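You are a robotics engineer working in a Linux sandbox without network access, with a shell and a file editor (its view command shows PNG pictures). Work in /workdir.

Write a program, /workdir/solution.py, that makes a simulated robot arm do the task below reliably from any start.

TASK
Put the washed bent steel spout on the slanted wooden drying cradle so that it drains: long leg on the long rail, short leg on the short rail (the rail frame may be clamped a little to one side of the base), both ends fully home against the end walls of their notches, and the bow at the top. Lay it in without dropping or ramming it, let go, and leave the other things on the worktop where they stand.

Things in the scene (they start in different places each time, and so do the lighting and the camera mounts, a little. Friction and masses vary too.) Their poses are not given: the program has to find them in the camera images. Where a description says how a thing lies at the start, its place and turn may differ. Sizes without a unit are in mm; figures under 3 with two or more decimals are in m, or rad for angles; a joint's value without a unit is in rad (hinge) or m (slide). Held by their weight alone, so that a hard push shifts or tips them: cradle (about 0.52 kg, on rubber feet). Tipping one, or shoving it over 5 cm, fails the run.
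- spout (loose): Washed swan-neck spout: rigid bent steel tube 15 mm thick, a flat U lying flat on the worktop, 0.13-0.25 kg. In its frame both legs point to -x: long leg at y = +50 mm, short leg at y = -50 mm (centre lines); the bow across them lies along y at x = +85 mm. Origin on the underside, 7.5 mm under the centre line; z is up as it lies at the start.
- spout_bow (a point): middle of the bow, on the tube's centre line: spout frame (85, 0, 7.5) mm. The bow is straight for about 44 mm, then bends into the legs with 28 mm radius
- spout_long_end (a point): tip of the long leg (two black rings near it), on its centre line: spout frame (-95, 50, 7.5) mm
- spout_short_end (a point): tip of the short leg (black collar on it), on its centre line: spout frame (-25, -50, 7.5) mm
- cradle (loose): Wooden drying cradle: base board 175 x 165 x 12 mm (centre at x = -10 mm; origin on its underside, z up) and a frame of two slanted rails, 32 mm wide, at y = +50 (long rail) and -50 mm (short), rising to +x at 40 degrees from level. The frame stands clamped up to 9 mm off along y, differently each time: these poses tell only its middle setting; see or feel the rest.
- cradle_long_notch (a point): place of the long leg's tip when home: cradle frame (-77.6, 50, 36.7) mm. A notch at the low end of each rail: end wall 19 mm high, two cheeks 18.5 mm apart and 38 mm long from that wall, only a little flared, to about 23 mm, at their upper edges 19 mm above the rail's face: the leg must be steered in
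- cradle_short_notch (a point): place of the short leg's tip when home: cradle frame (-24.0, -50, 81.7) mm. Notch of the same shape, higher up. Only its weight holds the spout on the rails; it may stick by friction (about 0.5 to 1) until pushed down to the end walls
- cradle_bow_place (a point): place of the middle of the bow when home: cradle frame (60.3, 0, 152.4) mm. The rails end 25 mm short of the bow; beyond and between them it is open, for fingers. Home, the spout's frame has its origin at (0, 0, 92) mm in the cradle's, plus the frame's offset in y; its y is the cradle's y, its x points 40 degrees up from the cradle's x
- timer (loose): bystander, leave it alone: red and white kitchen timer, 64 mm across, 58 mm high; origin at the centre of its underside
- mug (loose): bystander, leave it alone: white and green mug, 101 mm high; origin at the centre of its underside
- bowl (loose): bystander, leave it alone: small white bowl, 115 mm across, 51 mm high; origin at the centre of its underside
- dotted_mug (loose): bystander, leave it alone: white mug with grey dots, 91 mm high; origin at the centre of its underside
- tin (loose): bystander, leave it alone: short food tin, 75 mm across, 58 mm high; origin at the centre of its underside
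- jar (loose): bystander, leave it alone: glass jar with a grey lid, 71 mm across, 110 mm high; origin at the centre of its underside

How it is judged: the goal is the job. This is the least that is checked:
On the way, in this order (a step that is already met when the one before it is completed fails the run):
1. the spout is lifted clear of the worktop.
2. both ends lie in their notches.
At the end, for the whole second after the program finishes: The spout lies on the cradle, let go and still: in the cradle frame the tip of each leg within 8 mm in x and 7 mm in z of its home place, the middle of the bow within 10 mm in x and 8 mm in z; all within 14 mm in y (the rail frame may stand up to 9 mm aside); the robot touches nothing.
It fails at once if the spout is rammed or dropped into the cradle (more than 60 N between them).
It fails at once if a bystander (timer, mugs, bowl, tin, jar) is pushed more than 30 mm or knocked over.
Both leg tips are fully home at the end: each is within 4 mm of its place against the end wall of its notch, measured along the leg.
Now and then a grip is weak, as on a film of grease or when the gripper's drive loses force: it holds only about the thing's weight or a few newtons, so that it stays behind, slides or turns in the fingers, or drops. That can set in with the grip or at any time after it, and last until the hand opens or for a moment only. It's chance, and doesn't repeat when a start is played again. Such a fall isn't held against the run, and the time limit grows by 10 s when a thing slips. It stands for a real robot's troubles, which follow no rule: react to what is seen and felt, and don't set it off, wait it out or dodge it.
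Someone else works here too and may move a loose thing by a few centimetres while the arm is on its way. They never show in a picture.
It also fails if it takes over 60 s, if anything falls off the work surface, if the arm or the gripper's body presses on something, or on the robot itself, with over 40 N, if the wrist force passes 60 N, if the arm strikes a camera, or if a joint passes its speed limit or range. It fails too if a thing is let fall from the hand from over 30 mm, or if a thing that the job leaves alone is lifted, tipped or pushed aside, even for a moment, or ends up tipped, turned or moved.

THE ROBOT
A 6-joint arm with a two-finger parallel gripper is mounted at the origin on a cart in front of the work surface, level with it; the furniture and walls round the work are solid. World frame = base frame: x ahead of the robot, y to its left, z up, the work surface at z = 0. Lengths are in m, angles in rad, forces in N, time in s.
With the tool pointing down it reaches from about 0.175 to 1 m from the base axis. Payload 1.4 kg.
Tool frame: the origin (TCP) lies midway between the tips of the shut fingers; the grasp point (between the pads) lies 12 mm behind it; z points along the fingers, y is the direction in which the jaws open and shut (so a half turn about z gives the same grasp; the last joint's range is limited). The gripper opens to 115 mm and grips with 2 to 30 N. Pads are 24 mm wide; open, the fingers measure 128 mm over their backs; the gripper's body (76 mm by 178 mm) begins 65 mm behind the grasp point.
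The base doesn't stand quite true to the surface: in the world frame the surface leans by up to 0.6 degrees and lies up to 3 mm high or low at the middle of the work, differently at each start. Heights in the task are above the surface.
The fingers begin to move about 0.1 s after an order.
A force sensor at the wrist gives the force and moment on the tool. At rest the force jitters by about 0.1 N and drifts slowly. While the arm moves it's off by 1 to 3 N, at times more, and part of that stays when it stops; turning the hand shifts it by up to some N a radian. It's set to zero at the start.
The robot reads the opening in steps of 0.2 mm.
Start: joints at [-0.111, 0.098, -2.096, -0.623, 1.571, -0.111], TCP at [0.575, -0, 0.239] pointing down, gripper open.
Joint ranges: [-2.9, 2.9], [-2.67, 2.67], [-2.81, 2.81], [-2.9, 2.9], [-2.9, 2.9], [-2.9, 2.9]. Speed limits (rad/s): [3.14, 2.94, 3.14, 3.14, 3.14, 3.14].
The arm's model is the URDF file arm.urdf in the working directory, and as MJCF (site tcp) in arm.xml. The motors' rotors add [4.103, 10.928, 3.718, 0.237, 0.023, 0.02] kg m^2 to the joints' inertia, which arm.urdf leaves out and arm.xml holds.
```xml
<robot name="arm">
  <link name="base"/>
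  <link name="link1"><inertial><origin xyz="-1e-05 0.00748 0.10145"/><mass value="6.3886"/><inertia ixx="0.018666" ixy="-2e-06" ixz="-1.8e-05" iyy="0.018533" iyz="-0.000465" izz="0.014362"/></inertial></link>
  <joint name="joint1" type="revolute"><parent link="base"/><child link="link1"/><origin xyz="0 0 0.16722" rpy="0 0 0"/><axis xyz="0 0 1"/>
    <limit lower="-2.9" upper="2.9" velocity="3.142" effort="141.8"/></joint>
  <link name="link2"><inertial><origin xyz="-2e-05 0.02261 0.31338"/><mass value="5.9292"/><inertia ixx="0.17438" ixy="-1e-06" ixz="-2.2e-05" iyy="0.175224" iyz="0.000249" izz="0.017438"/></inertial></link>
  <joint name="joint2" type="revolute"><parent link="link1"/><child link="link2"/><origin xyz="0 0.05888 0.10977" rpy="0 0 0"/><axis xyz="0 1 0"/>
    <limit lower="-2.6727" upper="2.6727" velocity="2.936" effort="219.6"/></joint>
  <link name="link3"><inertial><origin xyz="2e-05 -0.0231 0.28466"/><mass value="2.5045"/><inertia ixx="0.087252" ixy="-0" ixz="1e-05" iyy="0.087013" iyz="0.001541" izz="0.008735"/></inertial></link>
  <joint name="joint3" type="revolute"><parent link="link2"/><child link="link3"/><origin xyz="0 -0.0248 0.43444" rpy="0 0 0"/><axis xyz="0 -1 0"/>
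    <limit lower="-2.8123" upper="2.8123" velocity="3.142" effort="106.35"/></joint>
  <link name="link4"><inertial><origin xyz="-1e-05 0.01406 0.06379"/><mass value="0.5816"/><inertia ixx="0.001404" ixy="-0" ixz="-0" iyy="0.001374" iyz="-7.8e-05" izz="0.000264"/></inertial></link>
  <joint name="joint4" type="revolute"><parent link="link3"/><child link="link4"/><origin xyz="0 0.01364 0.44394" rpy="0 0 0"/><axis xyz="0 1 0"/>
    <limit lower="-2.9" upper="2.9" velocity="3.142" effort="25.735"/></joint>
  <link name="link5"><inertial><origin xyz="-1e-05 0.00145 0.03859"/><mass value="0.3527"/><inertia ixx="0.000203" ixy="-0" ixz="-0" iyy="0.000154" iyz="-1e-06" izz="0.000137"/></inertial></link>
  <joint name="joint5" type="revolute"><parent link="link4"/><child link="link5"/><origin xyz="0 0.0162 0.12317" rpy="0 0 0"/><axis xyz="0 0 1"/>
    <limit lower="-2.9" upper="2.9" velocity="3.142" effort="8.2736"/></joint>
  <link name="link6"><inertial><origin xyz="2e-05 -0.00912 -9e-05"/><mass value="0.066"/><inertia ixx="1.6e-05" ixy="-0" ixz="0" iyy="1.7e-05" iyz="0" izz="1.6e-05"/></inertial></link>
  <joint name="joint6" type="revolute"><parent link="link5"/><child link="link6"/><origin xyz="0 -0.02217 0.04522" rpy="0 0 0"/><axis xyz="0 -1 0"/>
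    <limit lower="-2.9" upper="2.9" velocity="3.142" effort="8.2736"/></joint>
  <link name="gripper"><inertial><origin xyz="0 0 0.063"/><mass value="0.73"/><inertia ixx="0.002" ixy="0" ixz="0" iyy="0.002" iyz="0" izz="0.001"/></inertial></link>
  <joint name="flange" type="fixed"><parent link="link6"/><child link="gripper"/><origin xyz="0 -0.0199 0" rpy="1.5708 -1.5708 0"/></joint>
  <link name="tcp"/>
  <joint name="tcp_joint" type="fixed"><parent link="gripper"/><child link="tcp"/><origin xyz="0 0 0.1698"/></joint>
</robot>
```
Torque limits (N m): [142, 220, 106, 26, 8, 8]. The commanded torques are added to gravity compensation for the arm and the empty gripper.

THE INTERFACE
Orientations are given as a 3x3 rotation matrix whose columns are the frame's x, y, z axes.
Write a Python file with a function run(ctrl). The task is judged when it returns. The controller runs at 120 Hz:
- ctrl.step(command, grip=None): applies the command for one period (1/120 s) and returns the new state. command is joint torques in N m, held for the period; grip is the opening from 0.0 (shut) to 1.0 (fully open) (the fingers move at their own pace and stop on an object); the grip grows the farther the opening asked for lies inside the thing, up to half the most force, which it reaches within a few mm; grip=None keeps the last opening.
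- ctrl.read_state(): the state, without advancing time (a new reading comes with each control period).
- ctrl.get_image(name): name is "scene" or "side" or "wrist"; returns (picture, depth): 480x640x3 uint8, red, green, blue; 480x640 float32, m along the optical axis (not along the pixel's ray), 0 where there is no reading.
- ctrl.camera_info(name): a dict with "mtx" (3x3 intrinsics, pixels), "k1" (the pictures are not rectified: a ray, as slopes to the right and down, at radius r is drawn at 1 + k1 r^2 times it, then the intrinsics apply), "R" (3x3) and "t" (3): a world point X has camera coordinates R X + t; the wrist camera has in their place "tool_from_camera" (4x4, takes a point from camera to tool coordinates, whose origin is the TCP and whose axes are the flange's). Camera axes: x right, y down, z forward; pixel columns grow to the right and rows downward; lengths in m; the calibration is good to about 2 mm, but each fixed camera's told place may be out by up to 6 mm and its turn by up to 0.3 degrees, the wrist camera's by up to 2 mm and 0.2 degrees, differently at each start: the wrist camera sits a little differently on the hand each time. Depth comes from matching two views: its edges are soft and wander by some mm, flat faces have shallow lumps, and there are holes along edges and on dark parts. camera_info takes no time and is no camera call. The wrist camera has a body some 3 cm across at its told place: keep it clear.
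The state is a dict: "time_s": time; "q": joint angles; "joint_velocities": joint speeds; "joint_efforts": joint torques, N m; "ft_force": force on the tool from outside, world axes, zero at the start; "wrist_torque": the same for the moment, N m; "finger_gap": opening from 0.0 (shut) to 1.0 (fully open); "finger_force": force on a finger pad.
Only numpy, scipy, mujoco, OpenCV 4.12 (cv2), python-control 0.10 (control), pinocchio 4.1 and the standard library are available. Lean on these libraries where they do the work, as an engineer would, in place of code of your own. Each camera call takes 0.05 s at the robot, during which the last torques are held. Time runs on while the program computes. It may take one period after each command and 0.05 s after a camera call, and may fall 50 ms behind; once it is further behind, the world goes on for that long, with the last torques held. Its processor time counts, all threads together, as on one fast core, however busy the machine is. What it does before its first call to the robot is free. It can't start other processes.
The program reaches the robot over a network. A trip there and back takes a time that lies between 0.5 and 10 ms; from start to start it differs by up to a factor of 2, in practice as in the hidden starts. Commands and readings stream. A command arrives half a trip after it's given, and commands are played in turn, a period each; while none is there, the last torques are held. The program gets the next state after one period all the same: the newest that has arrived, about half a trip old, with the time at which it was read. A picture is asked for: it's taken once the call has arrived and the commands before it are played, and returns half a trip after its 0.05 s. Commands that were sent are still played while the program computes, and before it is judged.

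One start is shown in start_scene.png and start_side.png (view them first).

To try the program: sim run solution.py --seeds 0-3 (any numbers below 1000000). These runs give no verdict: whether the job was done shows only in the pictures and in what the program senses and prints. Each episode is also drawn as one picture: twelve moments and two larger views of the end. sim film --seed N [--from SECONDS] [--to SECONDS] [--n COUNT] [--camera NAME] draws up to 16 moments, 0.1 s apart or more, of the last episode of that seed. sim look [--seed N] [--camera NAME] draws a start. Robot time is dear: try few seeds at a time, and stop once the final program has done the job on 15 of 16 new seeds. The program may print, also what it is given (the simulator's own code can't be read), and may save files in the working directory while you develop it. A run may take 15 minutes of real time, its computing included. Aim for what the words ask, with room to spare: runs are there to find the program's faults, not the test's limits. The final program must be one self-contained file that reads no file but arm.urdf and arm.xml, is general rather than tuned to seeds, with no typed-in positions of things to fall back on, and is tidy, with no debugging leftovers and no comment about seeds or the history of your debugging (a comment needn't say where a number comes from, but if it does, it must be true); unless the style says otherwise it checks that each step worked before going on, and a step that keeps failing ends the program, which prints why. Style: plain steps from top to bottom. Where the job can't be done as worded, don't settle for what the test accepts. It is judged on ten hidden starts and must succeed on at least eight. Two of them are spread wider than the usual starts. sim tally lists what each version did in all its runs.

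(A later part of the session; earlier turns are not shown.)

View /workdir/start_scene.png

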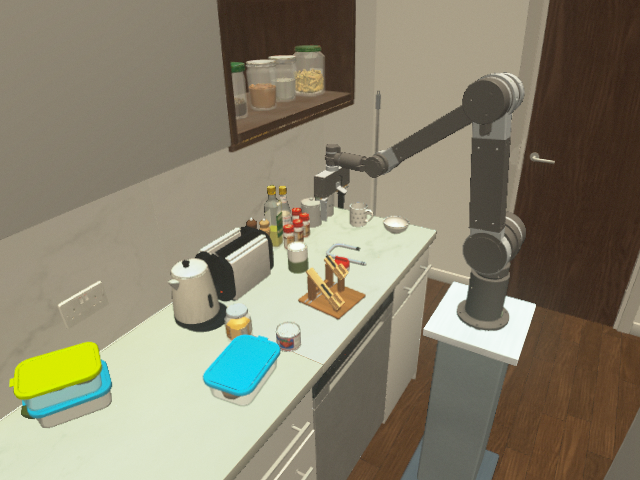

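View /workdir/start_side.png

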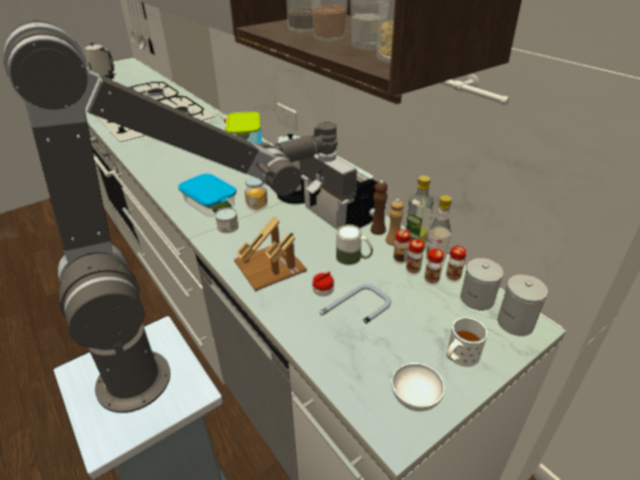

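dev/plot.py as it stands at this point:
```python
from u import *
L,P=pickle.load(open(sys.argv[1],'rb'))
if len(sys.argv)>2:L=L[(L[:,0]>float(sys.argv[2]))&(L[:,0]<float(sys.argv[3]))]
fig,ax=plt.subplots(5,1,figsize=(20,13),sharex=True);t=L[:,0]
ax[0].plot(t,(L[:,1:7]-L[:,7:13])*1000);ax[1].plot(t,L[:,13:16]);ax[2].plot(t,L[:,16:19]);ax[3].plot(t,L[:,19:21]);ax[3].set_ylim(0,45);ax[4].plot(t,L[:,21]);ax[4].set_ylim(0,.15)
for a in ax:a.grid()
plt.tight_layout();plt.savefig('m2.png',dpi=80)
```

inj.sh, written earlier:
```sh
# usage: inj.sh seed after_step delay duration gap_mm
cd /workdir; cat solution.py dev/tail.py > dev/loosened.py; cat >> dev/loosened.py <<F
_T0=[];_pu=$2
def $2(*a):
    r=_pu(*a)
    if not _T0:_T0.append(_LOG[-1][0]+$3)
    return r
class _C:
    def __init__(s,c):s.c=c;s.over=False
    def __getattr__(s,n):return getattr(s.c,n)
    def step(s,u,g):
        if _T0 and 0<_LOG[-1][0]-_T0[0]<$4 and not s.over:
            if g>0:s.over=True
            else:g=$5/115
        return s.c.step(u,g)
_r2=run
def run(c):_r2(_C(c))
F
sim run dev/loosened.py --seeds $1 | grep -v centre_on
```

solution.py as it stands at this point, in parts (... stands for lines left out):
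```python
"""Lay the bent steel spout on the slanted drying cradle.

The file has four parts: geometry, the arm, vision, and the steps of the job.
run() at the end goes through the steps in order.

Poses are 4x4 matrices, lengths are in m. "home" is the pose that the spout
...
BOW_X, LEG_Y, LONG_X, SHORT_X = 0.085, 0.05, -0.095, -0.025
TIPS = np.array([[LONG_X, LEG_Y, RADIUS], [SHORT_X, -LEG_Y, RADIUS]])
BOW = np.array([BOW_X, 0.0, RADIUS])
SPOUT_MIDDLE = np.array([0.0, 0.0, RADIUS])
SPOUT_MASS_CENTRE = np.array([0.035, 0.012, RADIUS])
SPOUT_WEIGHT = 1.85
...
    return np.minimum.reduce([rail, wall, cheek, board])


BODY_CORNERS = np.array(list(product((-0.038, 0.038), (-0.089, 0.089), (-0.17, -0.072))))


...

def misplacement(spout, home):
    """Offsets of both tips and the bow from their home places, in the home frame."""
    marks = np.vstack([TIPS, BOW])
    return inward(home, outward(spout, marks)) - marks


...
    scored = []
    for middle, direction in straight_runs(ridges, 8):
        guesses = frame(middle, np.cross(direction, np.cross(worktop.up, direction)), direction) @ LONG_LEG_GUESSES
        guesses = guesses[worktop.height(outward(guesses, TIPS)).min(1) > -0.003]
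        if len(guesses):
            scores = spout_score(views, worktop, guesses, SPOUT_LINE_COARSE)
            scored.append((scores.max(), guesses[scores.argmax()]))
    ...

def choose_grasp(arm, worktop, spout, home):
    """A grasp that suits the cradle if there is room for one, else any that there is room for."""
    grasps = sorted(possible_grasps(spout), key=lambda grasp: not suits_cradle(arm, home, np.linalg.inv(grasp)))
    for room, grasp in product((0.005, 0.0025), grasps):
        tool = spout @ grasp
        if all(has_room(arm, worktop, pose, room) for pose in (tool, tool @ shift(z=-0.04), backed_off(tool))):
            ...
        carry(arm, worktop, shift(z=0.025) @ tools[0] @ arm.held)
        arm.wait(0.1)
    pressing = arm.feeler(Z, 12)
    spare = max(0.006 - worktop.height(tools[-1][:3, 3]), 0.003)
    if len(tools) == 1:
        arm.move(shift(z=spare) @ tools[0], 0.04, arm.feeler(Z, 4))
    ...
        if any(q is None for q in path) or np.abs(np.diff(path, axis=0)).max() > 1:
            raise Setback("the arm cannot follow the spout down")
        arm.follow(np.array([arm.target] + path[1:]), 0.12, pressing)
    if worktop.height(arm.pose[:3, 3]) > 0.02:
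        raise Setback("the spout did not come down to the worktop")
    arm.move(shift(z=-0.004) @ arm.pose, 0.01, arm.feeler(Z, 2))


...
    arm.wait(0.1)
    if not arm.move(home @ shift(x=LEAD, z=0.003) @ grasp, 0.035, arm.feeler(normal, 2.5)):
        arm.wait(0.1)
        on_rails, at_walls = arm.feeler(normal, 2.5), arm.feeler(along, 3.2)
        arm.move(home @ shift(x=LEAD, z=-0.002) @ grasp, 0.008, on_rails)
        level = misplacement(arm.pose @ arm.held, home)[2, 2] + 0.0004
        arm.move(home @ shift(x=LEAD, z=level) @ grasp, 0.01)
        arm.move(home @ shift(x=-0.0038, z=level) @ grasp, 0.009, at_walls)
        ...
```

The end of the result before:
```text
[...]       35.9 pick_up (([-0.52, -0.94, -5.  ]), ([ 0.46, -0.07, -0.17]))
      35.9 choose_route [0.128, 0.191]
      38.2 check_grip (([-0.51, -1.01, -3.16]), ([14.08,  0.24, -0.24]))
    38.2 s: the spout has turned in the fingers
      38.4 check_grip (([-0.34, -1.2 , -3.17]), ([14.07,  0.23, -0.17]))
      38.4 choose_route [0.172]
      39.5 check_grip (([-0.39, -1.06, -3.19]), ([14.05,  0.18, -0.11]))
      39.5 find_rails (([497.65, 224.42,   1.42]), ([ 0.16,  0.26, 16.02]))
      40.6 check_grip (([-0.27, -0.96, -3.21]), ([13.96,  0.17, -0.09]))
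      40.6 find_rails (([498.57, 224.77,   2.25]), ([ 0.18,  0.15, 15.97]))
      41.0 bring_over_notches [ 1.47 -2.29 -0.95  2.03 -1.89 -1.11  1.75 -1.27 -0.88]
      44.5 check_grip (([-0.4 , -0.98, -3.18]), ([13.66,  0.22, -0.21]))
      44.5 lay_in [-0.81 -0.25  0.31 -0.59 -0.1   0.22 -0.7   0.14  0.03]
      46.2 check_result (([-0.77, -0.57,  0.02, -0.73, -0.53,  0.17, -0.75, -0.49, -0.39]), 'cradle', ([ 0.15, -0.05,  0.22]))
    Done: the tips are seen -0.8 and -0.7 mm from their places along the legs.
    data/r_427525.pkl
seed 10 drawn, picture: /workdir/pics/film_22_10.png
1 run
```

```bash
cd /workdir; python3 dev/plot.py data/r_443753.pkl 15 25; mv m2.png m3.png; python3 dev/plot.py data/r_427525.pkl 19 40; python3 - <<'E'
import pickle,cv2,numpy as np
P=pickle.load(open('/workdir/data/r_443753.pkl','rb'))[1];Q=pickle.load(open('/workdir/data/r_427525.pkl','rb'))[1]
c=lambda p:cv2.resize(p[3][0][100:340,280:600,::-1],None,fx=3,fy=3,interpolation=cv2.INTER_CUBIC)
f=lambda p:cv2.resize(p[3][0][...,::-1],(960,720))
cv2.imwrite('/workdir/m.png',np.vstack([np.hstack([c(P[-1]),c(Q[-1])]),np.hstack([f(Q[8]),f(Q[10])])]))
E
```

View /workdir/m.png

View /workdir/m2.png

View /workdir/m3.png

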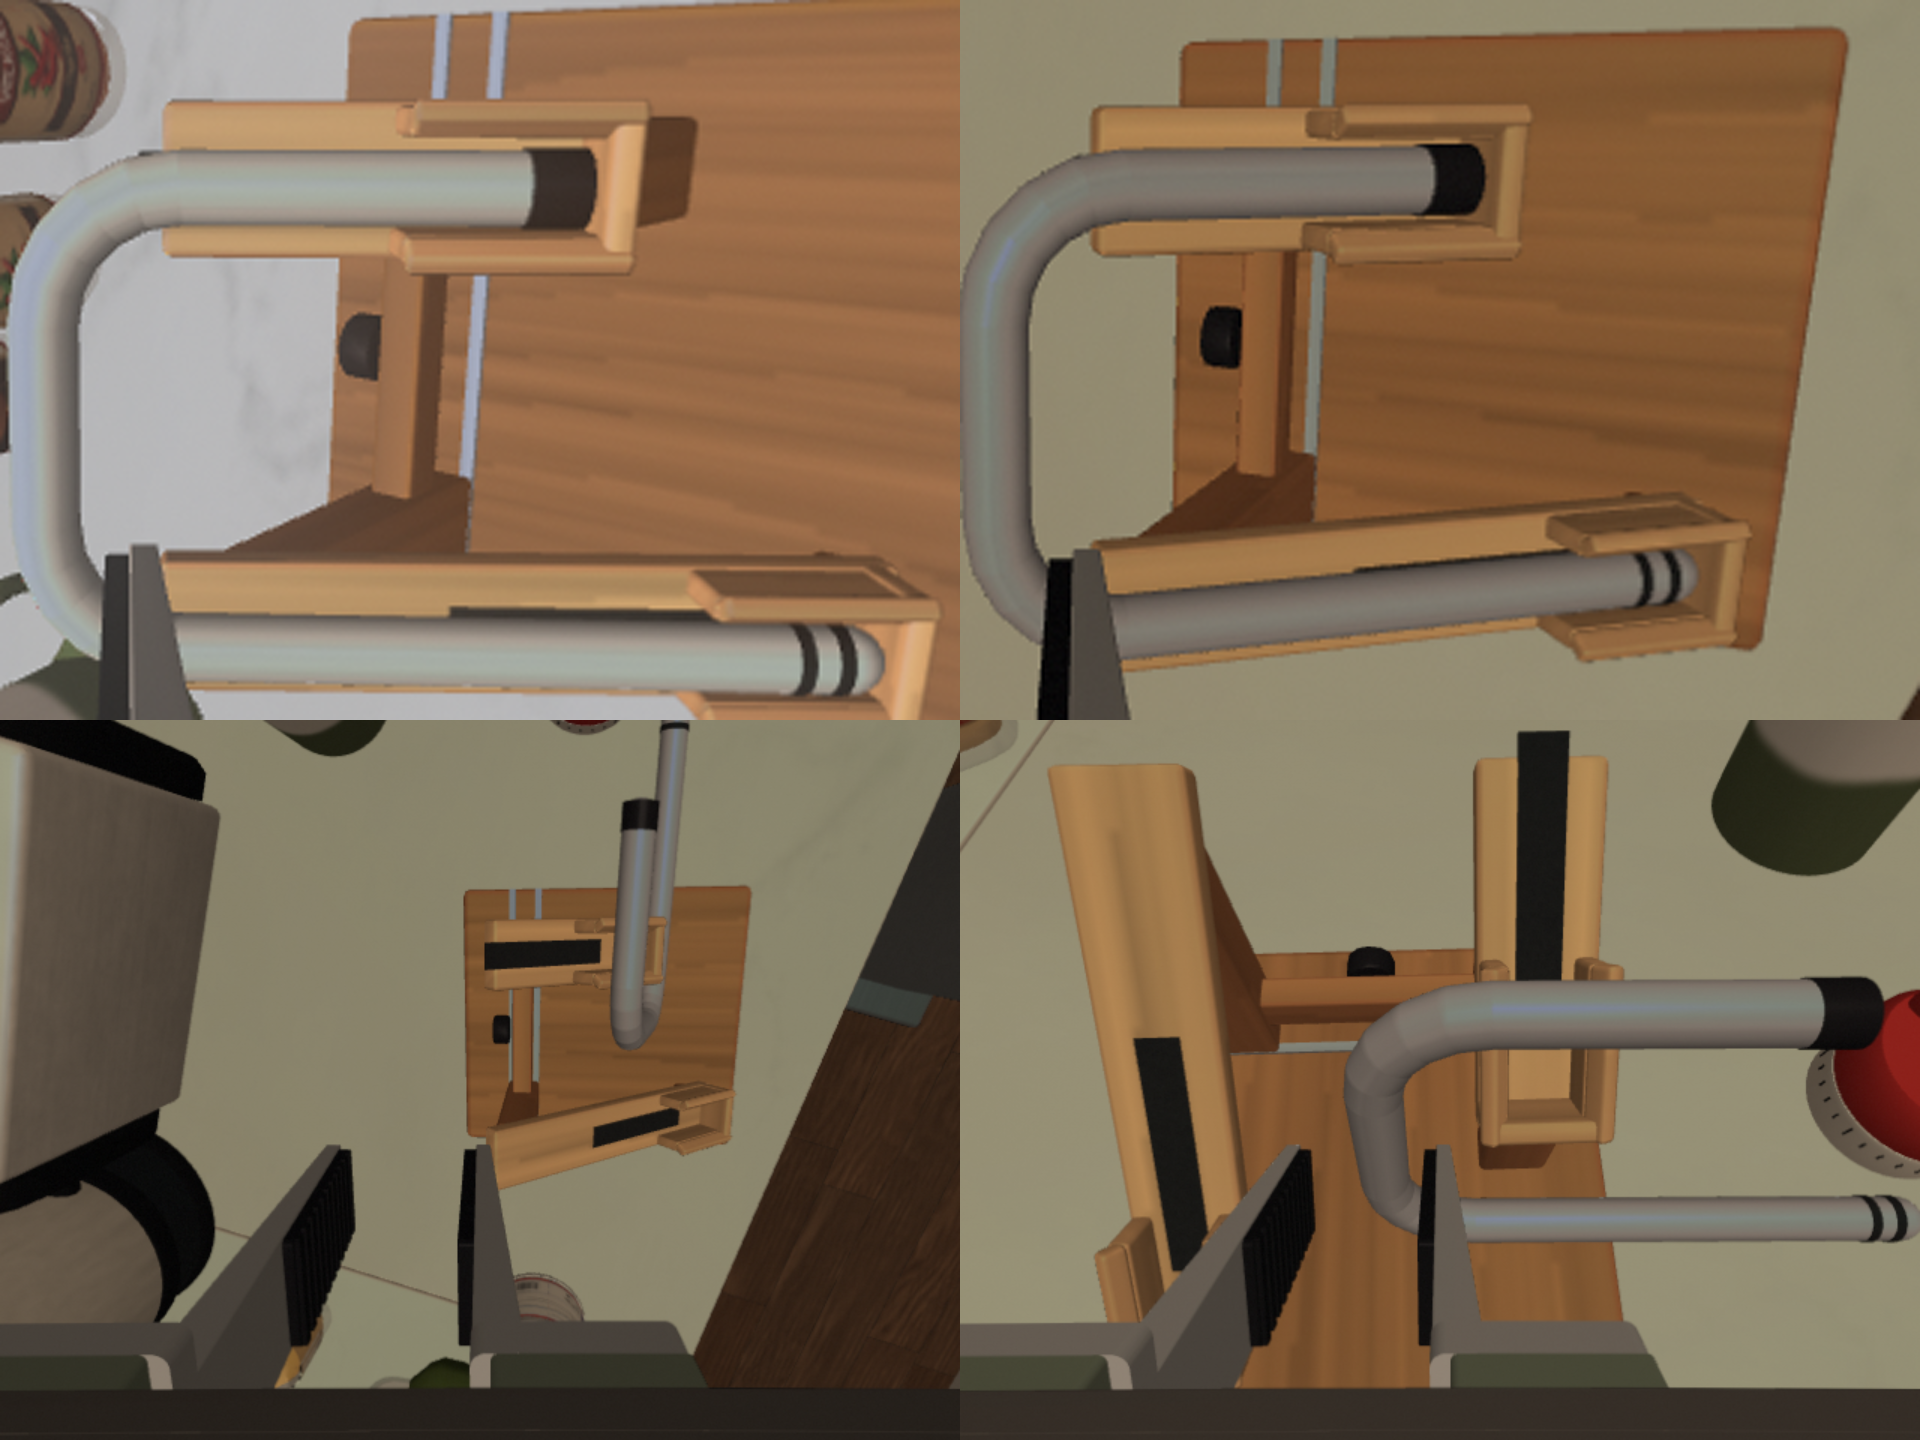

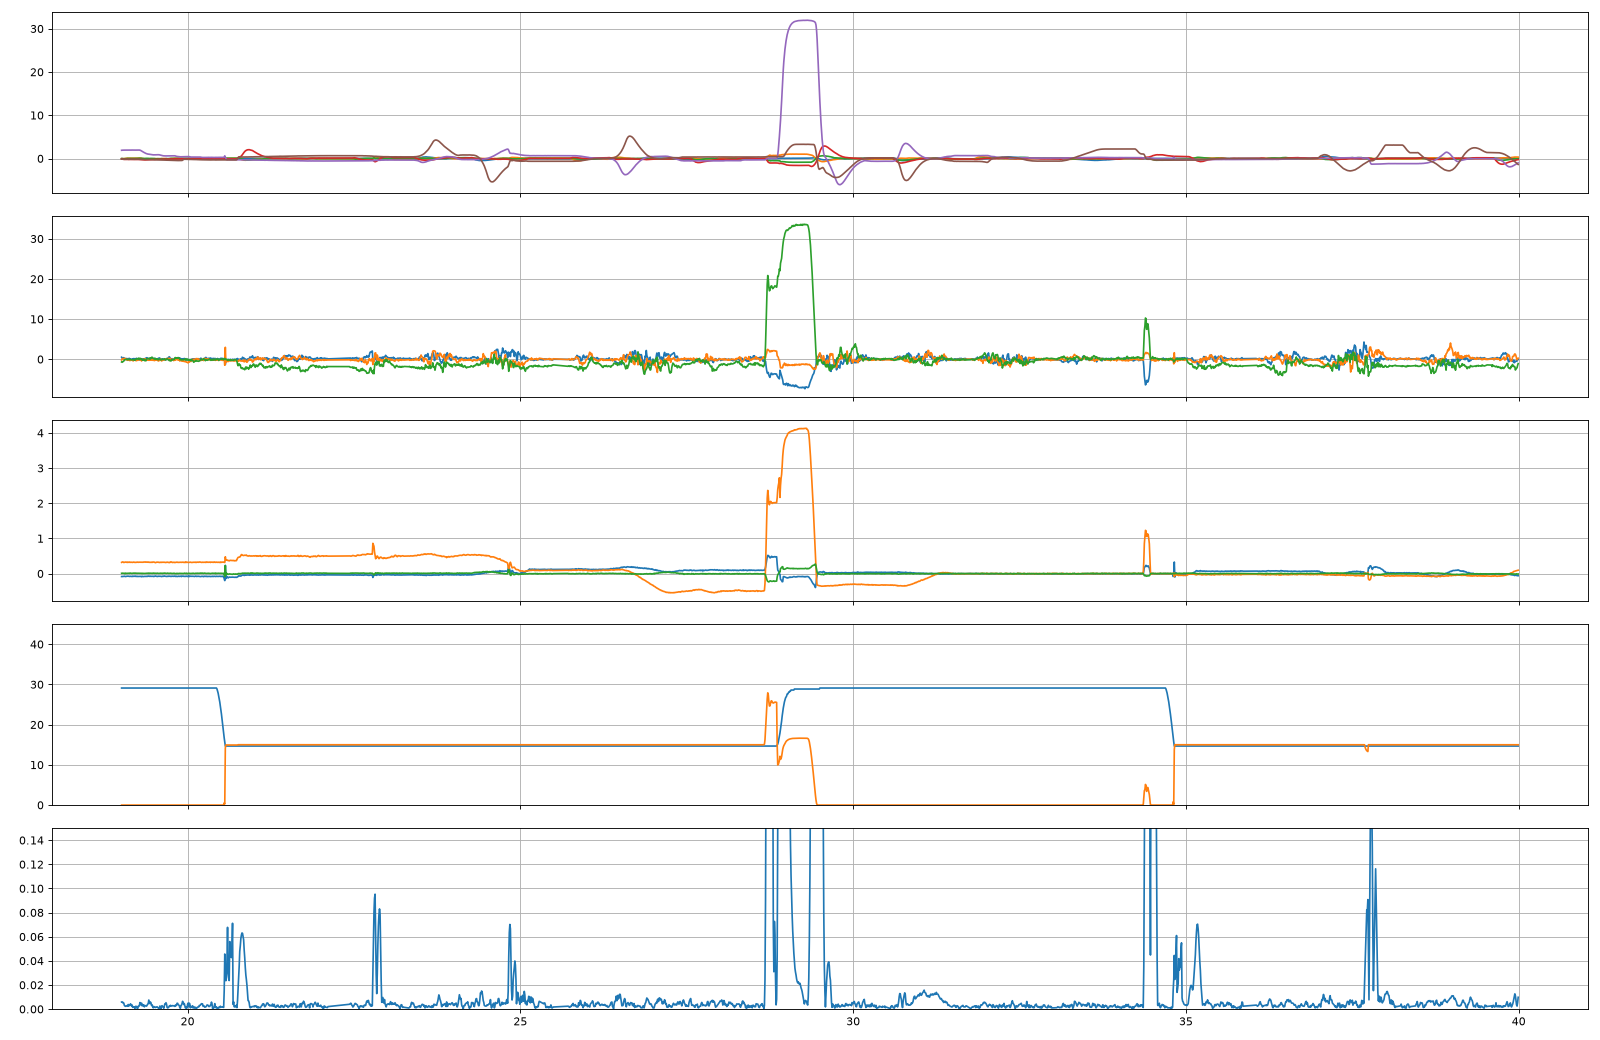

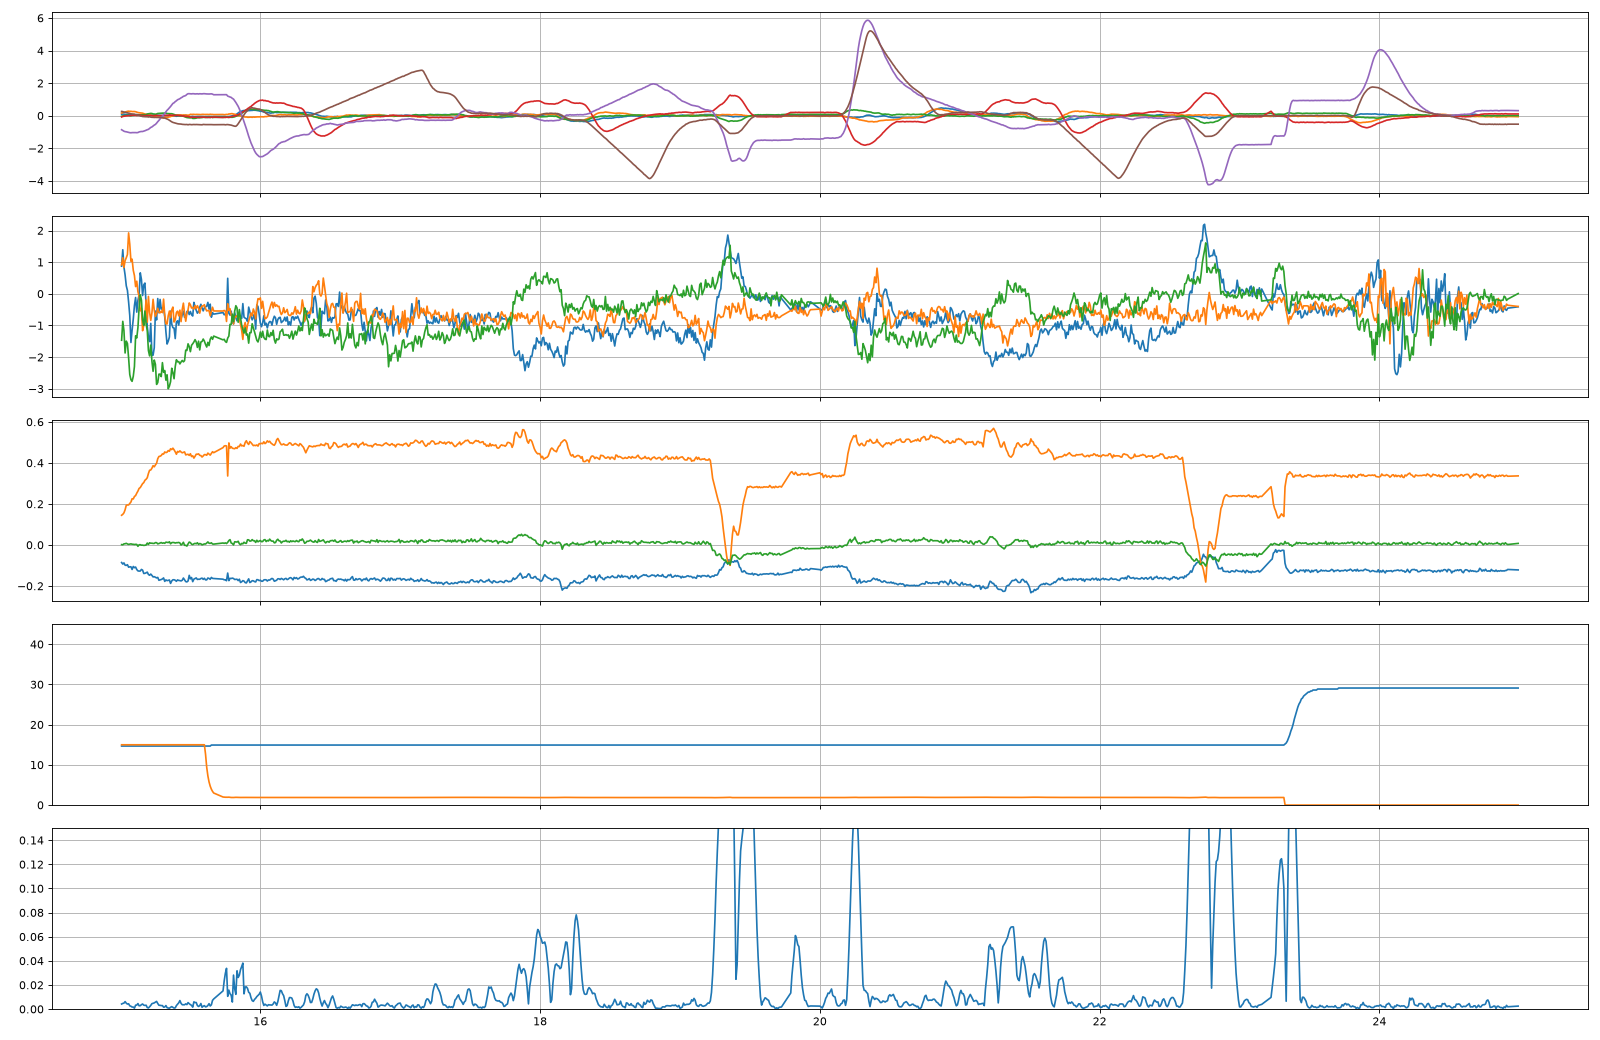

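```bash
cd /workdir; python3 - <<'E'
exec(open('dev/ed.py').read())
r("arm.feeler(normal, 2.5), arm.feeler(along","arm.feeler(normal, 1.5), arm.feeler(along")
r("shift(x=LEAD, z=-0.002)","shift(x=LEAD, z=-0.0005)")
r("home)[2, 2] + 0.0004","home)[2, 2] + 0.0005")
r("    spare = max(0.006 - worktop.height(tools[-1][:3, 3]), 0.003)","    spare = max(0.006 - worktop.height(outward(tools[-1], FINGERTIP_CORNERS)).min(), 0.003)")
r("    if worktop.height(arm.pose[:3, 3]) > 0.02:","    if worktop.height(outward(arm.pose, FINGERTIP_CORNERS)).min() > 0.018:")
r("arm.move(shift(z=-0.004) @ arm.pose, 0.01,","arm.move(shift(z=-0.003) @ arm.pose, 0.008,")
r("BODY_CORNERS = ","FINGERTIP_CORNERS = np.array(list(product((-0.013, 0.013), (-0.022, 0.022), (0.0,))))\nBODY_CORNERS = ")
r("        guesses = guesses[worktop.height(outward(guesses, TIPS)).min(1) > -0.003]\n","        lowest = worktop.height(outward(guesses, MARKS)).min(1)\n        guesses = guesses[(lowest > -0.003) & (lowest < 0.12)]\n")
r("    marks = np.vstack([TIPS, BOW])\n    return inward(home, outward(spout, marks)) - marks","    return inward(home, outward(spout, MARKS)) - MARKS")
r("SPOUT_MIDDLE = ","MARKS = np.vstack([TIPS, BOW])\nSPOUT_MIDDLE = ")
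r('''    grasps = sorted(possible_grasps(spout), key=lambda grasp: not suits_cradle(arm, home, np.linalg.inv(grasp)))
''','''    def drawback(grasp):
        start = arm.solve(spout @ grasp)
        if start is None or not suits_cradle(arm, home, np.linalg.inv(grasp)):
            return 2
        turns_the_long_way = abs(arm.solve(home @ grasp)[5] - start[5]) > np.pi + 0.2
        return int(turns_the_long_way)

    grasps = sorted(possible_grasps(spout), key=drawback)
''')
r("The file has four parts: geometry, the arm, vision, and the steps of the job.\nrun() at the end goes through the steps in order.","The file has five parts: geometry, the arm, vision, planning, and the steps of\nthe job. do_job() near the end goes through the steps in order.")
E
python3 -m pyflakes solution.py; awk 'length>120{print FILENAME": "FNR}' solution.py; sed -n '/^# -* planning/,$p' solution.py
```

```bash
cd /workdir; cp dev/tail.py dev/tail.bak; cat >> dev/tail.py <<'E'
_ft=find_things
def find_things(a):
    w,s,h=_ft(a);return w,s,shift(.025,-.03)@turn_about(h[:3,3],.12*Z)@h
E
sh dev/inj.sh 6 pick_up 0.25 30 14.87; cp dev/tail.bak dev/tail.py
```

```text
# ------------------------------------------------------------------ planning

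CEILING = 0.31           # highest place of the TCP that keeps the wrist within the headroom
TRAVEL_HEIGHT = 0.165    # above the cradle and the bystanders
ROUTE_ROOM = 0.022       # wanted under the spout while it is carried
LEAD = 0.008             # the tips go down this far short of the end walls
OVER_NOTCHES = shift(x=0.027, z=0.03)    # plumb above home, so that a spout that slips lands in the notches
# Points on the centre line, with the tube's direction there; the best balanced come first.
GRIP_PLACES = ([(BOW + y * Y, -Y) for y in (0, 0.009, -0.009)]
               + [(np.array([x, y, RADIUS]), X) for x in (0.03, 0.045, 0.01, -0.01, -0.03, -0.045, -0.06, -0.075)
                  for tip, y, _ in TIPS if x > tip + 0.012])


def backed_off(tool):
    """The tool pose drawn back along the fingers and raised to the travel height."""
    pose = tool @ shift(z=-0.1)
    return shift(z=max(TRAVEL_HEIGHT - pose[2, 3], 0)) @ pose


def has_room(arm, worktop, tool, room=0.002):
    q = arm.solve(tool)
    return q is not None and worktop.room_round_hand(arm, q) > room


def suits_cradle(arm, home, held):
    """Whether the spout, held like this, can be laid in."""
    bow, fingers = outward(held, BOW)[0], held[2, :3]
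    by_bow = np.linalg.norm(bow + RADIUS * Z) < 0.02
    upright = fingers[2] < -0.75 and fingers[0] < 0.3 and abs(fingers[1]) < 0.3
    return by_bow and upright and all(arm.solve(pose @ np.linalg.inv(held)) is not None
                                      for pose in (home, home @ OVER_NOTCHES))


def possible_grasps(spout):
    """Tool poses in the spout's frame: square to it and, if it leans, nearer to upright."""
    down = -spout[2, :3]
    for point, along in GRIP_PLACES:
        square, steepest = np.copysign(1, down[2]) * Z, unit(down - (down @ along) * along)
        approaches = [square] if square @ steepest > 0.99 else [square, square + steepest, steepest]
        if abs(down @ along) > 0.4:
            approaches += [steepest + down, down]
        for approach, side in product(approaches, (1, -1)):
            if unit(approach) @ down > 0.5:
                yield frame(point, approach, side * along) @ shift(z=RADIUS)


def choose_grasp(arm, worktop, spout, home):
    """A grasp that suits the cradle if there is room for one, else any that there is room for."""
    def drawback(grasp):
        start = arm.solve(spout @ grasp)
        if start is None or not suits_cradle(arm, home, np.linalg.inv(grasp)):
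            return 2
        turns_the_long_way = abs(arm.solve(home @ grasp)[5] - start[5]) > np.pi + 0.2
        return int(turns_the_long_way)

    grasps = sorted(possible_grasps(spout), key=drawback)
    for room, grasp in product((0.005, 0.0025), grasps):
        tool = spout @ grasp
        if all(has_room(arm, worktop, pose, room) for pose in (tool, tool @ shift(z=-0.04), backed_off(tool))):
            return grasp
    raise Setback("there is no room for the hand anywhere on the spout")


def choose_route(arm, worktop, goal):
    """Spout poses of the lowest route to `goal` that passes over everything on the way."""
    grasp = np.linalg.inv(arm.held)
    start, pivot = arm.pose @ arm.held, outward(arm.held, SPOUT_MIDDLE)[0]

    def lifts_over(pose):
        highest = max(CEILING - (pose @ grasp)[2, 3], 0)
        return [lift for lift in np.arange(0, highest, 0.03)
                if worktop.room_under_spout(shift(z=lift) @ pose) > ROUTE_ROOM] + [highest]

    best_room, best = -0.015, None
    for lifts in sorted(product(lifts_over(start), lifts_over(goal)), key=lambda pair: pair[0] + 3 * pair[1]):
        first, second = shift(z=lifts[0]) @ start, shift(z=lifts[1]) @ goal
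        raised = arm.solve(first @ grasp)
        path = None if raised is None else arm.line(second @ grasp, raised, pivot)
        if path is None:
            continue
        room = min(worktop.room_under_spout(arm.kinematics(q)[0] @ arm.held) for q in path)
        if room > best_room and all(worktop.room_round_hand(arm, q) > 0.002 for q in path[2::2]):
            best_room, best = room, [pose for pose, lift in zip((first, second), lifts) if lift] + [goal]
        if best_room > ROUTE_ROOM:
            break
    if best is None:
        raise Setback("there is no clear route for the spout")
    return best


def laying_motion(held, keep_upright=False):
    """Tool poses that lay the held spout down, in a frame on the worktop, and its last pose there.

    A spout that hangs askew, or upside down by its bow, is stood on its far end and
    lowered round that end, so that it swivels between the pads until it lies flat.
    """
    grasp = np.linalg.inv(held)
    grip = grip_point(held)
    up = Z if grip[0] > BOW_X - 0.005 or grasp[2, 2] < 0.5 else -Z
    flat = np.eye(4) if up[2] > 0 else turn_about(SPOUT_MIDDLE, np.pi * X)
    away = unit(np.cross(up, grasp[:3, 0]))
    away *= np.sign(away @ (SPOUT_MASS_CENTRE - grip))
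    hinge = np.cross(away, up)
    swivel = np.arctan2(grasp[:3, 2] @ up, grasp[:3, 2] @ away) + np.pi / 2
    if swivel < (0.03 if keep_upright else 0.3):
        return [flat @ grasp], flat
    far_end = grip + ((SPOUT_LINE - grip) @ away).max() * away - 0.003 * away
    pitch = swivel if keep_upright else np.interp(swivel, *np.radians([[0, 30, 90, 180], [0, 30, 45, 80]]))
    tools = []
    for left in np.linspace(1, 0, 13):
        swivelled = swivel - pitch * left - (swivel - pitch) * np.sin(left * np.pi / 2) ** 2
        pressed = shift(*(0.005 * np.sin(left * np.pi) * away))
        tools.append(flat @ turn_about(far_end, -pitch * left * hinge) @ pressed
                     @ turn_about(grip, -swivelled * hinge) @ grasp)
    return tools, flat


def choose_free_place(arm, worktop):
    """Tool poses that lay the spout on a free patch of worktop where its bow can be gripped."""
    tools, flat = laying_motion(arm.held)
    now = arm.pose
    grid = [np.arange(low + 0.09, high - 0.09, 0.03) for low, high in worktop.extent.T]
    x, y, z, yaw = np.array(list(product(*grid, [0], np.radians(np.arange(0, 360, 20))))).T
    places = worktop.frame_under(np.c_[x, y, z], np.c_[np.cos(yaw), np.sin(yaw), z])
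    lines = outward(places @ flat, SPOUT_LINE_COARSE)[..., :2]
    to_things = cKDTree(worktop.things[:, :2]).query(lines, distance_upper_bound=0.06)[0].min(1)
    to_edge = np.minimum(lines - worktop.extent[0], worktop.extent[1] - lines).min((1, 2))
    free = np.minimum(np.minimum(to_things, to_edge - 0.01), 0.06)
    first = places @ tools[0]
    effort = (np.linalg.norm(first[:, :2, 3] - now[:2, 3], axis=1)
              + 0.05 * np.linalg.norm(first[:, :3, 0] - now[:3, 0], axis=1))
    checked = tools[::2] + [flat @ frame(BOW, -flat[2, :3], -Y) @ shift(z=RADIUS)]
    for index in np.argsort(effort - 8 * free):
        place = places[index]
        if free[index] > 0.025 and all(has_room(arm, worktop, place @ tool, 0.012) for tool in checked):
            return [place @ tool for tool in tools]
    raise Setback("there is no free place to lay the spout down")


# ---------------------------------------------------------- steps of the job

ATTEMPTS = 8
SHORT_SWEEP = [(0.5, 0.24), (0.5, -0.24)]
WIDE_SWEEP = [(0.43, 0.1), (0.43, 0.36), (0.56, 0.0), (0.43, -0.15), (0.45, -0.36)]


def sweep(arm, places):
    """Pictures from high over the given places, beginning on the side where the hand is."""
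    arm.gap_order = FULL_GAP
    side = np.copysign(1, arm.pose[1, 3])
    for x, y in places:
        arm.move(frame(np.array([x, side * y, 0.29]), 0.36 * X - Z, X), 0.55)
        yield arm.look()


def find_things(arm):
    """Returns the worktop and the poses of the spout (None if it was not seen) and of its home."""
    background = [arm.look("side"), arm.look("scene")]
    views = [arm.look(), *sweep(arm, SHORT_SWEEP)]
    worktop = Worktop(views)
    for view in background:
        worktop.add_background(view)
    spout, home = see_spout(views, worktop), see_cradle(views, worktop)
    if home is None:
        home = see_cradle(list(sweep(arm, WIDE_SWEEP)), worktop)
    if home is None:
        raise Setback("the cradle is not to be seen")
    return worktop, spout, home


def widening_looks(arm):
    """Pictures from just above where the empty hand is, from higher up, and then from all over."""
    if arm.pose[2, 3] < 0.22:
        arm.move(backed_off(arm.pose @ shift(z=0.02)))
        yield arm.look()
    tool = arm.pose
    x_axis = turn(np.clip(np.arctan2(tool[1, 0], tool[0, 0]), -1.9, 1.9) * Z)[:3, 0]
    arm.gap_order = FULL_GAP
    arm.move(frame(np.r_[tool[:2, 3], 0.29], -Z, x_axis))
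    yield arm.look()
    yield from sweep(arm, WIDE_SWEEP)


def find_again(arm, worktop, home):
    """Open the hand and look for the spout. Returns its pose and the home pose."""
    arm.held = None
    if arm.gap_order == 0:
        arm.set_gap(max(OPEN_GAP, arm.gap + 0.012))
    views = []
    for view in widening_looks(arm):
        views = views[-2:] + [view]
        worktop.update(view)
        spout = see_spout(views, worktop)
        if spout is not None:
            seen = see_cradle(views, worktop) if spout_travel(spout, home) < 0.05 else None
            return spout, home if seen is None else seen
    raise Setback("the spout is not to be seen")


def reach_for_spout(arm, worktop, spout, home):
    """Bring the open fingers round the tube, looking on the way in case it has been moved."""
    arm.gap_order = OPEN_GAP
    worktop.forget(spout)
    for _ in range(3):
        grasp = choose_grasp(arm, worktop, spout, home)
        arm.move(backed_off(spout @ grasp), 0.5)
        view = arm.look()
        before, spout = spout, track_spout(view, worktop, spout)
        if spout is None:
            spout = see_spout([view], worktop)
        if spout is None:
            raise Setback("the spout is no longer where it was")
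        worktop.update(view)
        worktop.forget(spout)
        if spout_travel(before, spout) < 0.01 and has_room(arm, worktop, spout @ grasp):
            break
    else:
        raise Setback("the spout does not stay where it is seen")

    if arm.move(spout @ grasp @ shift(z=-0.03), 0.25, arm.feeler(Z, 9)):
        raise Setback("the hand met something on its way down")
    spout = track_spout(arm.look(), worktop, spout)
    if spout is None:
        raise Setback("the spout has been moved")
    tool = spout @ grasp
    if arm.move(tool @ shift(z=-0.004), 0.05, arm.feeler(-tool[:3, 2], 5)):
        raise Setback("the fingers met something beside the tube")
    arm.wait(0.1)
    if arm.move(tool @ shift(z=0.002), 0.006, arm.feeler(-tool[:3, 2], 1.5)):
        arm.move(arm.pose @ shift(z=-0.0008), 0.015)
    return spout


def check_grip(arm, worktop):
    """See how the spout sits in the hand. Returns the picture."""
    view = arm.look()
    held = see_held_spout(view, worktop, arm.held) if arm.has_tube() else None
    if not arm.has_tube():
        raise Setback("the spout has slipped out of the fingers")
    if held is None:
        raise Setback("the spout cannot be made out in the hand")
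    arm.held = held
    return view


def pick_up(arm, worktop, spout):
    """Grip and lift a little. If the spout does not come along whole, put it back."""
    tool = arm.pose
    arm.set_gap(0)
    if not arm.has_tube():
        raise Setback("the fingers did not close on the tube")
    arm.held = np.linalg.inv(tool) @ spout
    lies_free = worktop.height(outward(spout, SPOUT_LINE)).max() < 2 * RADIUS
    speed, snag = (0.12, 7) if lies_free else (0.04, 4.5)
    arm.move(shift(z=0.04) @ tool, speed, arm.feeler(-Z, snag))
    lifted = track_spout(arm.look(), worktop, shift(z=0.04) @ spout)
    if lifted is None or not arm.has_tube() or spout_travel(lifted, shift(z=0.04) @ spout) > 0.02:
        if arm.has_tube():
            arm.move(shift(z=0.002) @ tool, 0.06, arm.feeler(Z, 6))
        let_go(arm)
        raise Setback("the spout slipped as it was lifted")
    arm.held = np.linalg.inv(arm.pose) @ lifted


def move_spout(arm, worktop, goal, speed):
    """Take the held spout to a pose; stop and look whenever it seems to slip."""
    for _ in range(3):
        held = arm.held
        if not arm.move(goal @ np.linalg.inv(held), speed, arm.slipping, outward(held, SPOUT_MIDDLE)[0]):
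            return
        check_grip(arm, worktop)
        if spout_travel(held, arm.held) > 0.01:
            raise Setback("the spout has turned in the fingers")
    raise Setback("the spout keeps catching on something")


def carry(arm, worktop, goal):
    arm.rest()
    for pose in choose_route(arm, worktop, goal):
        move_spout(arm, worktop, pose, 0.35)


def let_go(arm):
    arm.held = None
    arm.set_gap(OPEN_GAP)
    if arm.gap < OPEN_GAP - 0.008:
        raise Setback("the fingers did not open")


def trails(arm, worktop):
    """Whether the spout hangs from the upright hand with its far end on the worktop."""
    tool = arm.pose
    return tool[2, 2] < -0.995 and worktop.height(outward(tool @ arm.held, SPOUT_LINE)).min() < RADIUS + 0.012


def lay_on_worktop(arm, worktop):
    """Put the spout down flat, so that it can be gripped afresh."""
    arm.rest()
    if trails(arm, worktop):
        tools, _ = laying_motion(arm.held, keep_upright=True)
        place = arm.pose @ np.linalg.inv(tools[0])
        tools = [worktop.frame_under(place[:3, 3], place[:3, 0]) @ tool for tool in tools]
    else:
        tools = choose_free_place(arm, worktop)
        carry(arm, worktop, shift(z=0.025) @ tools[0] @ arm.held)
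        arm.wait(0.1)
    pressing = arm.feeler(Z, 12)
    spare = max(0.006 - worktop.height(outward(tools[-1], FINGERTIP_CORNERS)).min(), 0.003)
    if len(tools) == 1:
        arm.move(shift(z=spare) @ tools[0], 0.04, arm.feeler(Z, 4))
    else:
        arm.move(tools[0], 0.03, arm.feeler(Z, 3))
        felt = arm.kinematics(arm.target)[0][2, 3] - tools[0][2, 3]
        path = [arm.solve(shift(z=lift) @ tool) for lift, tool in zip(np.linspace(felt, spare, len(tools)), tools)]
        if any(q is None for q in path) or np.abs(np.diff(path, axis=0)).max() > 1:
            raise Setback("the arm cannot follow the spout down")
        arm.follow(np.array([arm.target] + path[1:]), 0.12, pressing)
    if worktop.height(outward(arm.pose, FINGERTIP_CORNERS)).min() > 0.018:
        raise Setback("the spout did not come down to the worktop")
    arm.move(shift(z=-0.003) @ arm.pose, 0.008, arm.feeler(Z, 2))


def regrip_if_needed(arm, worktop, home):
    """End the attempt with the spout flat on the worktop if it cannot be laid in as it is held."""
    if trails(arm, worktop) or not suits_cradle(arm, home, arm.held):
        lay_on_worktop(arm, worktop)
        let_go(arm)
        raise Setback("the grip did not suit the cradle, so the spout was laid down for a new one")


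def find_rails(arm, worktop):
    """See the held spout and the rails in one picture. Returns the home pose."""
    for rise in (0.06, 0):
        held = arm.held
        view = check_grip(arm, worktop)
        if spout_travel(held, arm.held) > 0.006:
            raise Setback("the spout has turned in the fingers")
        home = see_cradle([view], worktop)
        if home is not None:
            return centre_on_strips(view, home)
        move_spout(arm, worktop, shift(z=rise) @ view.tool @ arm.held, 0.2)
    raise Setback("the rails are not to be seen under the hand")


def bring_over_notches(arm, worktop, home):
    """Carry the spout to the cradle with the hand upright, then slant it and line it up with the rails."""
    if spout_travel(arm.pose @ arm.held, home @ OVER_NOTCHES) > 0.05:
        droop = np.arcsin(-arm.held[2, 0])
        carry(arm, worktop, shift(z=0.005) @ home @ OVER_NOTCHES @ turn_about(BOW, (SLOPE - droop) * Y))
    home = find_rails(arm, worktop)
    for _ in range(3):
        move_spout(arm, worktop, home @ OVER_NOTCHES, 0.2)
        home = find_rails(arm, worktop)
        if spout_travel(arm.pose @ arm.held, home @ OVER_NOTCHES) < 0.008:
            arm.move(shift(z=-0.006) @ home @ OVER_NOTCHES @ np.linalg.inv(arm.held), 0.03)
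            return home
    raise Setback("the cradle does not stay where it is seen")


def lay_in(arm, worktop, home):
    """Lower the legs between the cheeks, then slide them down the rails to the end walls."""
    grasp = np.linalg.inv(arm.held)
    along, normal = home[:3, 0], home[:3, 2]
    arm.wait(0.1)
    if not arm.move(home @ shift(x=LEAD, z=0.003) @ grasp, 0.035, arm.feeler(normal, 2.5)):
        arm.wait(0.1)
        on_rails, at_walls = arm.feeler(normal, 1.5), arm.feeler(along, 3.2)
        arm.move(home @ shift(x=LEAD, z=-0.0005) @ grasp, 0.008, on_rails)
        level = misplacement(arm.pose @ arm.held, home)[2, 2] + 0.0005
        arm.move(home @ shift(x=LEAD, z=level) @ grasp, 0.01)
        arm.move(home @ shift(x=-0.0038, z=level) @ grasp, 0.009, at_walls)
        arm.move(arm.pose, 0.01)
    check_grip(arm, worktop)
    spout = arm.pose @ arm.held
    if not between_cheeks(spout, home):
        arm.move(shift(z=0.04) @ arm.pose, 0.1, arm.feeler(-Z, 9))
    if not is_home(spout, home):
        raise Setback(f"the legs stopped {spout_travel(spout, home) * 1000:.0f} mm from home")


def check_result(arm, worktop, home):
    """Draw the hand back and see that the spout lies home."""
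    arm.move(arm.pose @ shift(z=-0.115), 0.2)
    view = arm.look()
    spout, seen = track_spout(view, worktop, home), refine_cradle([view], home, view.cloud)
    if spout is None or seen is None or not is_home(spout, seen):
        raise Setback("the spout does not lie home after letting go")
    return spout, seen


def do_job(arm):
    """Returns the poses of the spout and its home, as last seen."""
    worktop, spout, home = find_things(arm)
    for _ in range(ATTEMPTS):
        try:
            if arm.held is not None and arm.has_tube():
                check_grip(arm, worktop)
            else:
                if spout is None:
                    spout, home = find_again(arm, worktop, home)
                if is_home(spout, home):
                    return spout, home
                spout = reach_for_spout(arm, worktop, spout, home)
                pick_up(arm, worktop, spout)
            if not between_cheeks(arm.pose @ arm.held, home):
                regrip_if_needed(arm, worktop, home)
                home = bring_over_notches(arm, worktop, home)
            lay_in(arm, worktop, home)
            let_go(arm)
            return check_result(arm, worktop, home)
        except Setback as setback:
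            print(f"{arm.state['time_s']:.1f} s: {setback}")
            spout, reason = None, str(setback)
    raise Setback(f"{ATTEMPTS} attempts failed; in the last, {reason}")


def run(ctrl):
    cv2.setNumThreads(1)
    arm = Arm(ctrl)
    try:
        spout, home = do_job(arm)
        long_gap, short_gap, _ = misplacement(spout, home)[:, 0] * 1000
        print(f"Done: the tips are seen {long_gap:.1f} and {short_gap:.1f} mm from their places along the legs.")
    except Setback as setback:
        print(f"Stopped: {setback}.")
    arm.wait(0.1)
    arm.rest()
```

```text
seed 6: ran (59.05 s, 0.33 s of it while the program computed)
  peaks (forces smoothed over 0.04 s; joint_speed as a share of its limit): {'wrist_N': 47.87, 'joint_speed': 0.58}
  printed:
      3.7 find_things ((([ 489.79, -136.73,    1.77]), ([  -0.52,    0.44, -156.05])), (([545.66, 118.34,   2.62]), ([ 0.07,  0.38, -7.49])))
      3.7 choose_grasp (([85.,  0.,  0.]), ([ 0.,  0., -1.]), ([0., 1., 0.]))
      8.7 reach_for_spout (([ 488.79, -137.31,    2.83]), ([  -0.4 ,    0.23, -156.24]))
      9.9 pick_up (([-0.08,  0.32, -6.85]), ([ 0.6 ,  0.07, -0.03]))
      9.9 choose_route [0.162, 0.192]
      10.9 check_grip (([-0.14,  0.49, -1.81]), ([36.86, -8.35, -4.69]))
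    10.9 s: the spout has turned in the fingers
      11.1 check_grip (([-0.34,  0.35, -1.69]), ([37.07, -8.92, -5.1 ]))
      13.9 lay_on_worktop 
    14.4 s: the grip did not suit the cradle, so the spout was laid down for a new one
      15.6 find_again (([ 492.26, -174.87,    2.35]), ([  -0.45,    0.24, -165.65]))
      15.6 choose_grasp (([85.,  0.,  0.]), ([ 0.,  0., -1.]), ([0., 1., 0.]))
      19.6 reach_for_spout (([ 491.78, -175.17,    2.77]), ([  -0.51,    0.19, -165.48]))
      20.8 pick_up (([-0.09,  0.44, -6.84]), ([ 0.54,  0.06, -0.04]))
      20.8 choose_route [0.132, 0.192]
      24.0 check_grip (([-0.1 ,  0.42, -6.83]), ([0.47, 0.14, 0.01]))
      24.0 find_rails (([544.27, 119.65,   2.77]), ([ 0.16,  0.6 , -8.08]))
      25.4 check_grip (([-0.44,  0.3 , -6.8 ]), ([ 0.3 ,  0.09, -0.36]))
      25.4 find_rails (([531.18,  20.42,   2.87]), ([ 0.38,  0.67, -7.04]))
      26.6 check_grip (([-0.26,  0.34, -6.87]), ([ 0.43,  0.06, -0.17]))
      27.5 check_grip (([ 0.1 ,  0.27, -6.88]), ([0.45, 0.06, 0.16]))
    27.7 s: the rails are not to be seen under the hand
      27.9 check_grip (([-0.23,  0.38, -6.84]), ([ 0.41,  0.09, -0.11]))
      27.9 choose_route [0.192]
      29.4 check_grip (([-0.17,  0.32, -6.85]), ([ 0.54,  0.12, -0.02]))
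      29.4 find_rails (([544.53, 119.54,   2.85]), ([ 0.09,  0.56, -8.09]))
      30.7 check_grip (([-0.19,  0.23, -6.81]), ([ 0.4 ,  0.03, -0.11]))
      30.7 find_rails (([530.85,  20.81,   2.71]), ([ 0.44,  0.64, -7.43]))
      31.9 check_grip (([-0.08,  0.36, -6.83]), ([0.4 , 0.02, 0.08]))
      32.9 check_grip (([ 0.07,  0.35, -6.85]), ([0.36, 0.13, 0.14]))
    33.1 s: the rails are not to be seen under the hand
      33.2 check_grip (([-0.27,  0.31, -6.83]), ([ 0.4 ,  0.05, -0.18]))
      33.2 choose_route [0.192]
      34.7 check_grip (([-0.18,  0.32, -6.87]), ([ 0.62,  0.11, -0.11]))
      34.7 find_rails (([544.56, 119.5 ,   2.81]), ([ 0.04,  0.51, -8.09]))
      36.1 check_grip (([ 0.16,  0.26, -6.84]), ([0.4 , 0.16, 0.23]))
      36.1 find_rails (([531.1,  20.5,   2.8]), ([ 0.34,  0.59, -7.28]))
      37.2 check_grip (([-0.17,  0.36, -6.84]), ([ 0.42,  0.07, -0.08]))
      38.2 check_grip (([-0.17,  0.3 , -6.84]), ([ 0.43,  0.07, -0.08]))
    38.4 s: the rails are not to be seen under the hand
      38.6 check_grip (([-0.09,  0.37, -6.87]), ([0.44, 0.04, 0.01]))
      38.6 choose_route [0.192]
      40.0 check_grip (([-0.08,  0.34, -6.8 ]), ([0.53, 0.09, 0.02]))
      40.0 find_rails (([544.48, 119.45,   2.76]), ([ 0.02,  0.51, -8.12]))
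      41.4 check_grip (([-0.27,  0.33, -6.85]), ([ 0.37,  0.16, -0.16]))
      41.4 find_rails (([531.16,  20.51,   2.72]), ([ 0.31,  0.49, -7.27]))
      42.6 check_grip (([-0.04,  0.38, -6.82]), ([0.37, 0.06, 0.05]))
      43.6 check_grip (([ 0.06,  0.32, -6.87]), ([0.42, 0.03, 0.16]))
    43.8 s: the rails are not to be seen under the hand
      43.9 check_grip (([-0.09,  0.31, -6.85]), ([ 0.3 ,  0.14, -0.06]))
      43.9 choose_route [0.193]
      45.4 check_grip (([-0.14,  0.35, -6.8 ]), ([0.44, 0.13, 0.01]))
      45.4 find_rails (([544.58, 119.45,   2.78]), ([ 0.07,  0.52, -8.17]))
      46.8 check_grip (([-0.2 ,  0.24, -6.83]), ([ 0.4 ,  0.05, -0.08]))
      46.8 find_rails (([531.06,  20.31,   2.95]), ([ 0.2 ,  0.55, -7.39]))
      47.9 check_grip (([-0.06,  0.4 , -6.83]), ([0.35, 0.1 , 0.09]))
      48.9 check_grip (([ 0.02,  0.22, -6.81]), ([0.32, 0.14, 0.11]))
    49.1 s: the rails are not to be seen under the hand
      49.3 check_grip (([-0.17,  0.41, -6.86]), ([ 0.43,  0.04, -0.06]))
      49.3 choose_route [0.192]
      50.7 check_grip (([-0.18,  0.38, -6.83]), ([ 0.61,  0.08, -0.05]))
      50.7 find_rails (([544.64, 119.66,   2.86]), ([ 0.17,  0.51, -8.06]))
      52.1 check_grip (([-0.22,  0.27, -6.84]), ([ 0.44,  0.05, -0.09]))
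      52.1 find_rails (([544.43, 118.98,   3.04]), ([-0.08,  0.51, -7.79]))
      52.5 bring_over_notches [-14.85  39.79  12.82 -24.61  33.95  21.11 -20.38  23.15  17.22]
      55.8 check_grip (([-0.11,  0.25, -6.86]), ([ 0.3 ,  0.08, -0.12]))
      55.8 lay_in [ 0.54 -0.38  0.28  0.5  -0.41  0.68  0.52 -0.45  0.76]
      57.6 check_result (([ 0.49, -0.31, -0.04,  0.07, -0.6 ,  0.32,  0.28, -1.06,  0.04]), 'cradle', ([-0.17,  0.04, -0.04]))
    Done: the tips are seen 0.5 and 0.1 mm from their places along the legs.
    data/r_427934.pkl
seed 6 drawn, picture: /workdir/pics/film_23_6.png
1 run
```

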